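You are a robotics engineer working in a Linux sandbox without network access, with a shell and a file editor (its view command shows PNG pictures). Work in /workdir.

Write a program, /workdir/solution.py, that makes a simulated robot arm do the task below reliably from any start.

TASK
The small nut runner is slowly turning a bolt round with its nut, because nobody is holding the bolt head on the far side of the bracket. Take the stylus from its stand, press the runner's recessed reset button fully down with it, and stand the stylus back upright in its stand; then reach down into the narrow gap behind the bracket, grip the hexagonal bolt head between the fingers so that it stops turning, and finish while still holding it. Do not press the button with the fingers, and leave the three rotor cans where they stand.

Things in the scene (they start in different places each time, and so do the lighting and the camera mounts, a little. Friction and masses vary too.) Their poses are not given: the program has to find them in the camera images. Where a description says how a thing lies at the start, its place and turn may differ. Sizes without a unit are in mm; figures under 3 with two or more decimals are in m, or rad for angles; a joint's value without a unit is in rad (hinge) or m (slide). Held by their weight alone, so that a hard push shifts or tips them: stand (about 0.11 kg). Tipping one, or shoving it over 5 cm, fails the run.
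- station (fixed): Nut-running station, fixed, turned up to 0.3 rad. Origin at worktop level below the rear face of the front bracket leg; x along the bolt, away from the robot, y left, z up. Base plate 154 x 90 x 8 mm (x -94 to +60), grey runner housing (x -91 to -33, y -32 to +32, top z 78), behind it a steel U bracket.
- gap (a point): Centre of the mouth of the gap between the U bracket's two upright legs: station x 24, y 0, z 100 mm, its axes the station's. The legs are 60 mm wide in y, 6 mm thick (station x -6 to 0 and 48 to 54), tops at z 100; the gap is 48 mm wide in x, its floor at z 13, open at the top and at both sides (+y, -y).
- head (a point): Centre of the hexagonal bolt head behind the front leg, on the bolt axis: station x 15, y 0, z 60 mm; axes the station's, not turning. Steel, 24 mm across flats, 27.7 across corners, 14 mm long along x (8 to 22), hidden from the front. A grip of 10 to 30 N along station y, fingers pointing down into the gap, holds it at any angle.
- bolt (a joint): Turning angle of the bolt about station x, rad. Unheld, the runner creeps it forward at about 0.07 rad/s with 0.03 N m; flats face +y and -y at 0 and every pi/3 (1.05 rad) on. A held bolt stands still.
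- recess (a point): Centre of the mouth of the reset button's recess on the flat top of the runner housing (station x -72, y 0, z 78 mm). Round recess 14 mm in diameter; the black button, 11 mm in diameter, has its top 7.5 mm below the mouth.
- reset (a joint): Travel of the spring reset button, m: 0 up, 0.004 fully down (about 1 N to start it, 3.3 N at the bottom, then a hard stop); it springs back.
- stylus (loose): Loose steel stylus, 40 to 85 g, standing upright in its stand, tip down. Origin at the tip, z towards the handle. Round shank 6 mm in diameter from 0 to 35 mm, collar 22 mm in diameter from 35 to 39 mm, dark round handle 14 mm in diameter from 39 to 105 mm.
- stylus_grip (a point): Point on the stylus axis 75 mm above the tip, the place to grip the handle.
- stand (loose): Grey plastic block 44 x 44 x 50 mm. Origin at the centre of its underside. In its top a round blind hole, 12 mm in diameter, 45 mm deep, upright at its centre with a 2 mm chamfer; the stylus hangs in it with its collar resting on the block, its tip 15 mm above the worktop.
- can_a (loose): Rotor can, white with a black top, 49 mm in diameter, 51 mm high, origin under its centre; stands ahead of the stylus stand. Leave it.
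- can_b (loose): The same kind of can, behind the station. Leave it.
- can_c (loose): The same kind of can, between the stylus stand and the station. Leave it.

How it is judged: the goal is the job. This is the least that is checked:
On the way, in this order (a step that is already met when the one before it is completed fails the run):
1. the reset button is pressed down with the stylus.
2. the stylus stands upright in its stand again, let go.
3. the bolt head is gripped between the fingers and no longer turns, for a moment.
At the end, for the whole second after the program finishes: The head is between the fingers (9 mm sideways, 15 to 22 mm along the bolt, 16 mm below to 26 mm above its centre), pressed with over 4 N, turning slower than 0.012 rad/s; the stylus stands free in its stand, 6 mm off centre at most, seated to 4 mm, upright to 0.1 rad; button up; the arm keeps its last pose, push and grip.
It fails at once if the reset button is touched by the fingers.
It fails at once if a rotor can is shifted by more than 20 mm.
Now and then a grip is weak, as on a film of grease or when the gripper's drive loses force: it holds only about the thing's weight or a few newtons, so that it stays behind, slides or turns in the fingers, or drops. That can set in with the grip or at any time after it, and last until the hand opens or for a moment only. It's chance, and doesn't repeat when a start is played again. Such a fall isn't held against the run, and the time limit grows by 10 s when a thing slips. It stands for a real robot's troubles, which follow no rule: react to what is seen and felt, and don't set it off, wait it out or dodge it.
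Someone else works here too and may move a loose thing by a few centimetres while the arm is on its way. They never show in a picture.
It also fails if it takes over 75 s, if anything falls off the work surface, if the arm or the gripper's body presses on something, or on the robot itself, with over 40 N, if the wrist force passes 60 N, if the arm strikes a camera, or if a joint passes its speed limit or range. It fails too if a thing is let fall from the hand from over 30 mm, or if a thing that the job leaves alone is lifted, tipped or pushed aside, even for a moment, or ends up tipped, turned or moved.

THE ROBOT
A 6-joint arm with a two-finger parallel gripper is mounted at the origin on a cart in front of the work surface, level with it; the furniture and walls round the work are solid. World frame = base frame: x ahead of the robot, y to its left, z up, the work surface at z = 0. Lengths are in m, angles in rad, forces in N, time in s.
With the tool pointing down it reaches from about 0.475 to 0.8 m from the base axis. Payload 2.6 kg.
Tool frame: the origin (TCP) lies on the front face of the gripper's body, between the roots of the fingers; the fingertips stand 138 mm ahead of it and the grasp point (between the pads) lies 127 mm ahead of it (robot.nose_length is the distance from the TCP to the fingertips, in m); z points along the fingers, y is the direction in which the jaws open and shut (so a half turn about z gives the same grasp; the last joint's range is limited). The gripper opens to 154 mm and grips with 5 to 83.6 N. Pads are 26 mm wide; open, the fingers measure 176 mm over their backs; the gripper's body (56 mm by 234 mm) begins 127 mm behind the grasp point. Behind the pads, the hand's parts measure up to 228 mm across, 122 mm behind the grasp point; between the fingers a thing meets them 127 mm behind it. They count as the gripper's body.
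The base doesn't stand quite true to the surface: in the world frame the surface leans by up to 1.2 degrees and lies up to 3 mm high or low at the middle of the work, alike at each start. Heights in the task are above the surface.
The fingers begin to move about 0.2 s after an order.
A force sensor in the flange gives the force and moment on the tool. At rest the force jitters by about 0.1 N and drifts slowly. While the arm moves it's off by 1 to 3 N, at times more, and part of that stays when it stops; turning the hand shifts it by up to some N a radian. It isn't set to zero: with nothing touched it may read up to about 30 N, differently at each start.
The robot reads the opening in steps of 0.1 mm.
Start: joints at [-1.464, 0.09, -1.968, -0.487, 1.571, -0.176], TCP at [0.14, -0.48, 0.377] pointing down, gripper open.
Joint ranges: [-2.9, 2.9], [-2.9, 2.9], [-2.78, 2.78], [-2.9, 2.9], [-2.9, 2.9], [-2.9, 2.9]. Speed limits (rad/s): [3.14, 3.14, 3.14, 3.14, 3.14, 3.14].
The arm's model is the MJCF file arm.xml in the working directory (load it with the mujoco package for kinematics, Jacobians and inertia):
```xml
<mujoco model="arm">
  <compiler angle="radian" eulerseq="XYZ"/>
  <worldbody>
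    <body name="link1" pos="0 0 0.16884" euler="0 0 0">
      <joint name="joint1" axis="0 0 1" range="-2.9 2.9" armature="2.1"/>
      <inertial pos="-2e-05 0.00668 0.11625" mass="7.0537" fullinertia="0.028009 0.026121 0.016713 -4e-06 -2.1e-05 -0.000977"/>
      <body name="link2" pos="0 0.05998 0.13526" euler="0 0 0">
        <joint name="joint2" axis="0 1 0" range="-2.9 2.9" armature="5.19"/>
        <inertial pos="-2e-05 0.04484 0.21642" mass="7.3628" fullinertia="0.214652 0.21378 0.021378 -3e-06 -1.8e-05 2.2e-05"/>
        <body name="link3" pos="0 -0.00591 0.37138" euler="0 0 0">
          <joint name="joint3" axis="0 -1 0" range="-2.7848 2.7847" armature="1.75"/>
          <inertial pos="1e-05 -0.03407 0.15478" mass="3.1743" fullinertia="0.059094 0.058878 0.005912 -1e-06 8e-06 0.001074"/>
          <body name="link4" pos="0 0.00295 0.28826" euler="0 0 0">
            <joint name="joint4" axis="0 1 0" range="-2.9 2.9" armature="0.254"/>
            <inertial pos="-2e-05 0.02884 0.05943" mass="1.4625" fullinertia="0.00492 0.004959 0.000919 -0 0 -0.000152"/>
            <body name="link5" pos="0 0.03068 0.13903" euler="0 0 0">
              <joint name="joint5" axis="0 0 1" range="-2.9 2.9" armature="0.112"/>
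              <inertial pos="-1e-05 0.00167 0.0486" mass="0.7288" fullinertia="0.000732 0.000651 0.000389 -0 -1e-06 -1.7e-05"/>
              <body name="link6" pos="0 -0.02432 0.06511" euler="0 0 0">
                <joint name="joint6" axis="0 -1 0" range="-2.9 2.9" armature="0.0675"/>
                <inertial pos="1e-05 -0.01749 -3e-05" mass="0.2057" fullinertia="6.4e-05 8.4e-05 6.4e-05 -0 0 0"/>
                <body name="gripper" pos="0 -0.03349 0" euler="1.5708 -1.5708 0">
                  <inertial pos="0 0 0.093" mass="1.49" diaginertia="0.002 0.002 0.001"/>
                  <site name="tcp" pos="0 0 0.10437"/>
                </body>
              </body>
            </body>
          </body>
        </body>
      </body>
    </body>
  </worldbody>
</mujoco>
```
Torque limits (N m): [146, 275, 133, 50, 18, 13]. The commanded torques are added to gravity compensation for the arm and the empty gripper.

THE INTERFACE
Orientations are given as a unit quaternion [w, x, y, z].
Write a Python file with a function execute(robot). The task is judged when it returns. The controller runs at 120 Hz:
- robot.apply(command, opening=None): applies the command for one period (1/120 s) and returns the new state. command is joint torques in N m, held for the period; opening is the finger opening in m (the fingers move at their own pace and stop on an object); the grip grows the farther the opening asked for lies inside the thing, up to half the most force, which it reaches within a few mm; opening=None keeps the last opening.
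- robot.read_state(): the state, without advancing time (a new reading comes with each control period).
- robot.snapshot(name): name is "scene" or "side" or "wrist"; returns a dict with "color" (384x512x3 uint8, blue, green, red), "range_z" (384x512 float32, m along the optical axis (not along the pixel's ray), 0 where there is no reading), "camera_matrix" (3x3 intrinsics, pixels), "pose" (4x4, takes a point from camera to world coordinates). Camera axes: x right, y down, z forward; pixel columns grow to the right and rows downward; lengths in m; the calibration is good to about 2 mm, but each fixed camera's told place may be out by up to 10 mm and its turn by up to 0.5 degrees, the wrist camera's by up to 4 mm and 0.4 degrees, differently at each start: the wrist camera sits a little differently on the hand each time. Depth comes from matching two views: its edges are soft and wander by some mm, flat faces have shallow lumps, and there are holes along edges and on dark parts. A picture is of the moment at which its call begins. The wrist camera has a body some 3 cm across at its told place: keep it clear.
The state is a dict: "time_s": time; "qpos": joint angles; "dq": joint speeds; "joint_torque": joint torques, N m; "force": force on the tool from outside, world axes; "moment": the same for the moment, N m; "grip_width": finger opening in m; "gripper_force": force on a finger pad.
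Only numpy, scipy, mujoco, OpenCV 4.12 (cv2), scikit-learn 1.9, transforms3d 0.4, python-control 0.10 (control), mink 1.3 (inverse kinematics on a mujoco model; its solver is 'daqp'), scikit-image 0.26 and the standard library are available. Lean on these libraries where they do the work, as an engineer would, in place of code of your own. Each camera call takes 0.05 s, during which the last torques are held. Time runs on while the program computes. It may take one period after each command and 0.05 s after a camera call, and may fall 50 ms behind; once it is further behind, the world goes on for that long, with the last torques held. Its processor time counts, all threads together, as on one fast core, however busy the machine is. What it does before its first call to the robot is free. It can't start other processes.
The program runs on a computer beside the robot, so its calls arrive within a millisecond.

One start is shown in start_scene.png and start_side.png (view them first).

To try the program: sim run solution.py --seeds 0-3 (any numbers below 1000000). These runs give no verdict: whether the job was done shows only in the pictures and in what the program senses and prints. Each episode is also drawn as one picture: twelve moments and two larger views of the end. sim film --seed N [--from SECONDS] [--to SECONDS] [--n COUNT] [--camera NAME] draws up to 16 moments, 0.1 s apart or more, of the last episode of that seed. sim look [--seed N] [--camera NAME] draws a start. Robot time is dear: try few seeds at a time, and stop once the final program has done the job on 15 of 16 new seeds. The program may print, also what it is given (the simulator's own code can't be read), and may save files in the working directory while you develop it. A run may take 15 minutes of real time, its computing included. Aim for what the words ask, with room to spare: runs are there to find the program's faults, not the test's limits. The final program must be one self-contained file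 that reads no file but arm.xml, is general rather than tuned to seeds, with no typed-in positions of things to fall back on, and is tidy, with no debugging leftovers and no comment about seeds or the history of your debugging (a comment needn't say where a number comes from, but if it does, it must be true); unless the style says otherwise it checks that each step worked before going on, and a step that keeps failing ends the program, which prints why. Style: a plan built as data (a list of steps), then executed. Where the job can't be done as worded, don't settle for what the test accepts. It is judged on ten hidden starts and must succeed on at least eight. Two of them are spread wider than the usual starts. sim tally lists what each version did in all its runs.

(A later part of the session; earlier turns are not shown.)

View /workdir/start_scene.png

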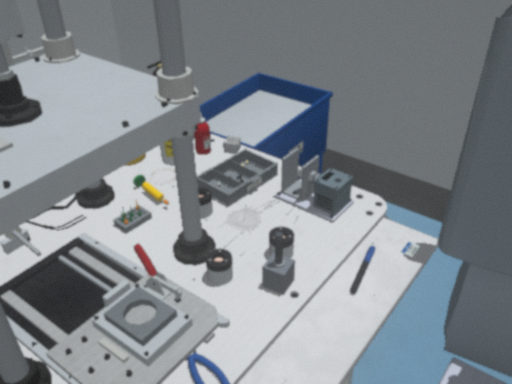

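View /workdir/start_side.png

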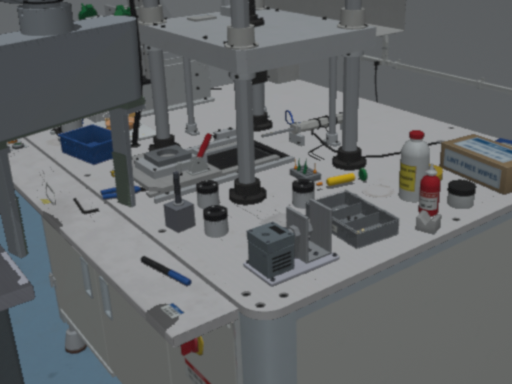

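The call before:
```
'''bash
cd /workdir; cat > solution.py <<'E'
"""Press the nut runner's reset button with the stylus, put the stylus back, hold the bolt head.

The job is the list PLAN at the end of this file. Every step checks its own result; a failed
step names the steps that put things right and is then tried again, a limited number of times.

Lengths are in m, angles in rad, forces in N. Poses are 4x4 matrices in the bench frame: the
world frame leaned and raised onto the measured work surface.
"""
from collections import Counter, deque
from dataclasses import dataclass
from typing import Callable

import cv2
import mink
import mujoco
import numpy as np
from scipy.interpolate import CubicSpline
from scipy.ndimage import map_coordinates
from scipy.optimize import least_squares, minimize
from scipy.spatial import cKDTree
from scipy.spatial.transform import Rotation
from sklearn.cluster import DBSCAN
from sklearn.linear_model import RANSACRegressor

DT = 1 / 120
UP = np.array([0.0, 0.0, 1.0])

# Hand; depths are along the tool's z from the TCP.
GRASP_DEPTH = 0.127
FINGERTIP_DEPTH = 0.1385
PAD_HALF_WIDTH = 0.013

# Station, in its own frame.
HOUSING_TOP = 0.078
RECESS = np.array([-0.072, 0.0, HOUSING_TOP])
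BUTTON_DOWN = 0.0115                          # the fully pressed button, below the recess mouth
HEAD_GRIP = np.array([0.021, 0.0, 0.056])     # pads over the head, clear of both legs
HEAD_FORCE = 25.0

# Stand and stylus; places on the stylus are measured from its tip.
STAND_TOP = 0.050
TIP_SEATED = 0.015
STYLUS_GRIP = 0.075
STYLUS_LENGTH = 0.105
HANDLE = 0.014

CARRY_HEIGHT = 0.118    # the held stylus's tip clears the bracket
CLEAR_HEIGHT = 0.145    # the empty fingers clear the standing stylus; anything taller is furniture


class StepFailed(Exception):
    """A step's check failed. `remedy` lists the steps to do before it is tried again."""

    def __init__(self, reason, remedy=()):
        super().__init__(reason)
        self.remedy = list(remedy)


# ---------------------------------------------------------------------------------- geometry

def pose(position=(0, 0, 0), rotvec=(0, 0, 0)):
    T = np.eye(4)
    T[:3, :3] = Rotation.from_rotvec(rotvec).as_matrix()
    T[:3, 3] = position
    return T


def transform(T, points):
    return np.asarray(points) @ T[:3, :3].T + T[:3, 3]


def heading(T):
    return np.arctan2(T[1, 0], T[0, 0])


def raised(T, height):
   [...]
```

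```text
13a65 [0.0028 0.0054] [-0.0128  0.0111] [0.0128 0.0051] [ 0.0153 -0.003 ] [0.0141 0.001 ] 0.14 -2.286414278658047
33351 [0.0044 0.0062] [-0.0181  0.0042] [ 0.0125 -0.0007] [0.0118 0.0029] [0.0122 0.0011] 0.21 -2.163918007709042
3426b [0.0138 0.0071] [ 0.0048 -0.0005] [0.0112 0.0027] [0.0145 0.0003] [0.0129 0.0015] 0.19 -2.1108031055658754
4f16e [ 0.0124 -0.0094] [0.0133 0.0068] [ 0.0094 -0.0005] [0.0165 0.0042] [0.013  0.0018] 0.1 -2.129312625195856
5ee95 [-0.0031 -0.0037] [0.0177 0.0001] [0.0122 0.001 ] [0.0132 0.0019] [0.0127 0.0014] 0.11 -2.2665875791336747
627b4 [ 0.0103 -0.0048] [0.0076 0.0101] [ 0.0118 -0.    ] [0.0129 0.0018] [0.0124 0.0009] 0.16 -2.3318529950851588
659d1 [0.0026 0.0018] [-0.0131  0.0019] [ 0.0116 -0.0006] [0.0146 0.004 ] [0.0131 0.0017] 0.21 -2.186463220779359
6f84a [ 0.0123 -0.0011] [0.0191 0.0027] [0.0135 0.0082] [ 0.0172 -0.005 ] [0.0154 0.0016] 0.18 -2.2419483440233083
6ff16 [ 0.0144 -0.0078] [-0.0165 -0.004 ] [0.0151 0.0037] [ 0.0123 -0.0017] [0.0137 0.001 ] 0.19 -2.2392741312904687
8d6aa [-0.004  -0.0142] [-0.0175 -0.0086] [0.0113 0.0054] [ 0.0165 -0.0024] [0.0139 0.0015] 0.17 -2.2991047271928684
8fce3 [ 0.0215 -0.0026] [0.0079 0.0016] [0.0144 0.0009] [0.0132 0.0017] [0.0138 0.0013] 0.22 -2.191510811663148
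9121d [ 0.0082 -0.0077] [-0.0049 -0.0002] [ 0.017  -0.0007] [0.0097 0.0016] [0.0133 0.0005] 0.2 -2.3701019775781287
c1b71 [0.0007 0.0076] [-0.0013  0.0027] [ 0.0122 -0.0011] [0.0135 0.004 ] [0.0128 0.0014] 0.18 -2.1096133778834276
df530 [ 0.0159 -0.0082] [0.0171 0.006 ] [0.0089 0.006 ] [ 0.0209 -0.0017] [0.0149 0.0021] 0.2 -2.21736256722788
e05f6 [ 0.007 -0.011] [ 0.0164 -0.0079] [0.0068 0.0035] [0.0199 0.001 ] [0.0134 0.0023] 0.21 -2.1402897573719084
f2906 [ 0.0131 -0.0076] [ 0.006 -0.006] [ 0.0126 -0.003 ] [0.0136 0.0061] [0.0131 0.0015] 0.22 -2.0851892819585705
   DBG grip [ 0.0007 -0.      0.2024] [-0.006  0.    -1.   ] 1.0 668 673
   DBG grip [ 0.0021 -0.      0.1947] [-0.03  0.   -1.  ] 0.9 424 673
   DBG grip [ 0.0005 -0.      0.2023] [-0.005  0.    -1.   ] 1.0 655 656
   DBG grip [0.0005 0.     0.2023] [-0.005 -0.    -1.   ] 1.0 656 656
   DBG grip [ 0.0006 -0.      0.2023] [-0.005  0.    -1.   ] 1.0 698 703
   DBG grip [ 0.0007 -0.      0.1933] [-0.01  0.   -1.  ] 0.9 423 703
   DBG grip [ 0.0076 -0.      0.2021] [-0.082  0.    -0.997] 0.7 478 510
   DBG grip [0.0076 0.     0.202 ] [-0.082 -0.    -0.997] 0.7 476 510
   DBG grip [ 0.0008 -0.      0.2023] [-0.006  0.    -1.   ] 1.0 702 714
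   DBG grip [ 0.0013 -0.      0.1928] [-0.016  0.    -1.   ] 0.9 432 714
   DBG grip [ 0.0005 -0.      0.2023] [-0.003  0.    -1.   ] 1.0 533 540
   DBG grip [0.0001 0.     0.2023] [ 0.003 -0.    -1.   ] 1.0 533 540
   DBG grip [ 0.0006 -0.      0.2022] [-0.007  0.    -1.   ] 1.0 654 657
   DBG grip [0.0009 0.     0.2022] [-0.011 -0.    -1.   ] 1.0 658 657
   DBG grip [ 0.0016 -0.      0.2023] [-0.013  0.    -1.   ] 1.0 548 557
   DBG grip [0.0025 0.     0.2023] [-0.027 -0.    -1.   ] 1.0 549 557
   DBG grip [ 0.0012 -0.      0.2024] [-0.011  0.    -1.   ] 1.0 655 662
   DBG grip [0.0009 0.     0.2024] [-0.008 -0.    -1.   ] 1.0 655 662
   DBG grip [ 0.0011 -0.      0.2023] [-0.013  0.    -1.   ] 1.0 657 909
   DBG grip [0.0014 0.     0.2024] [-0.016 -0.    -1.   ] 1.0 660 909
```

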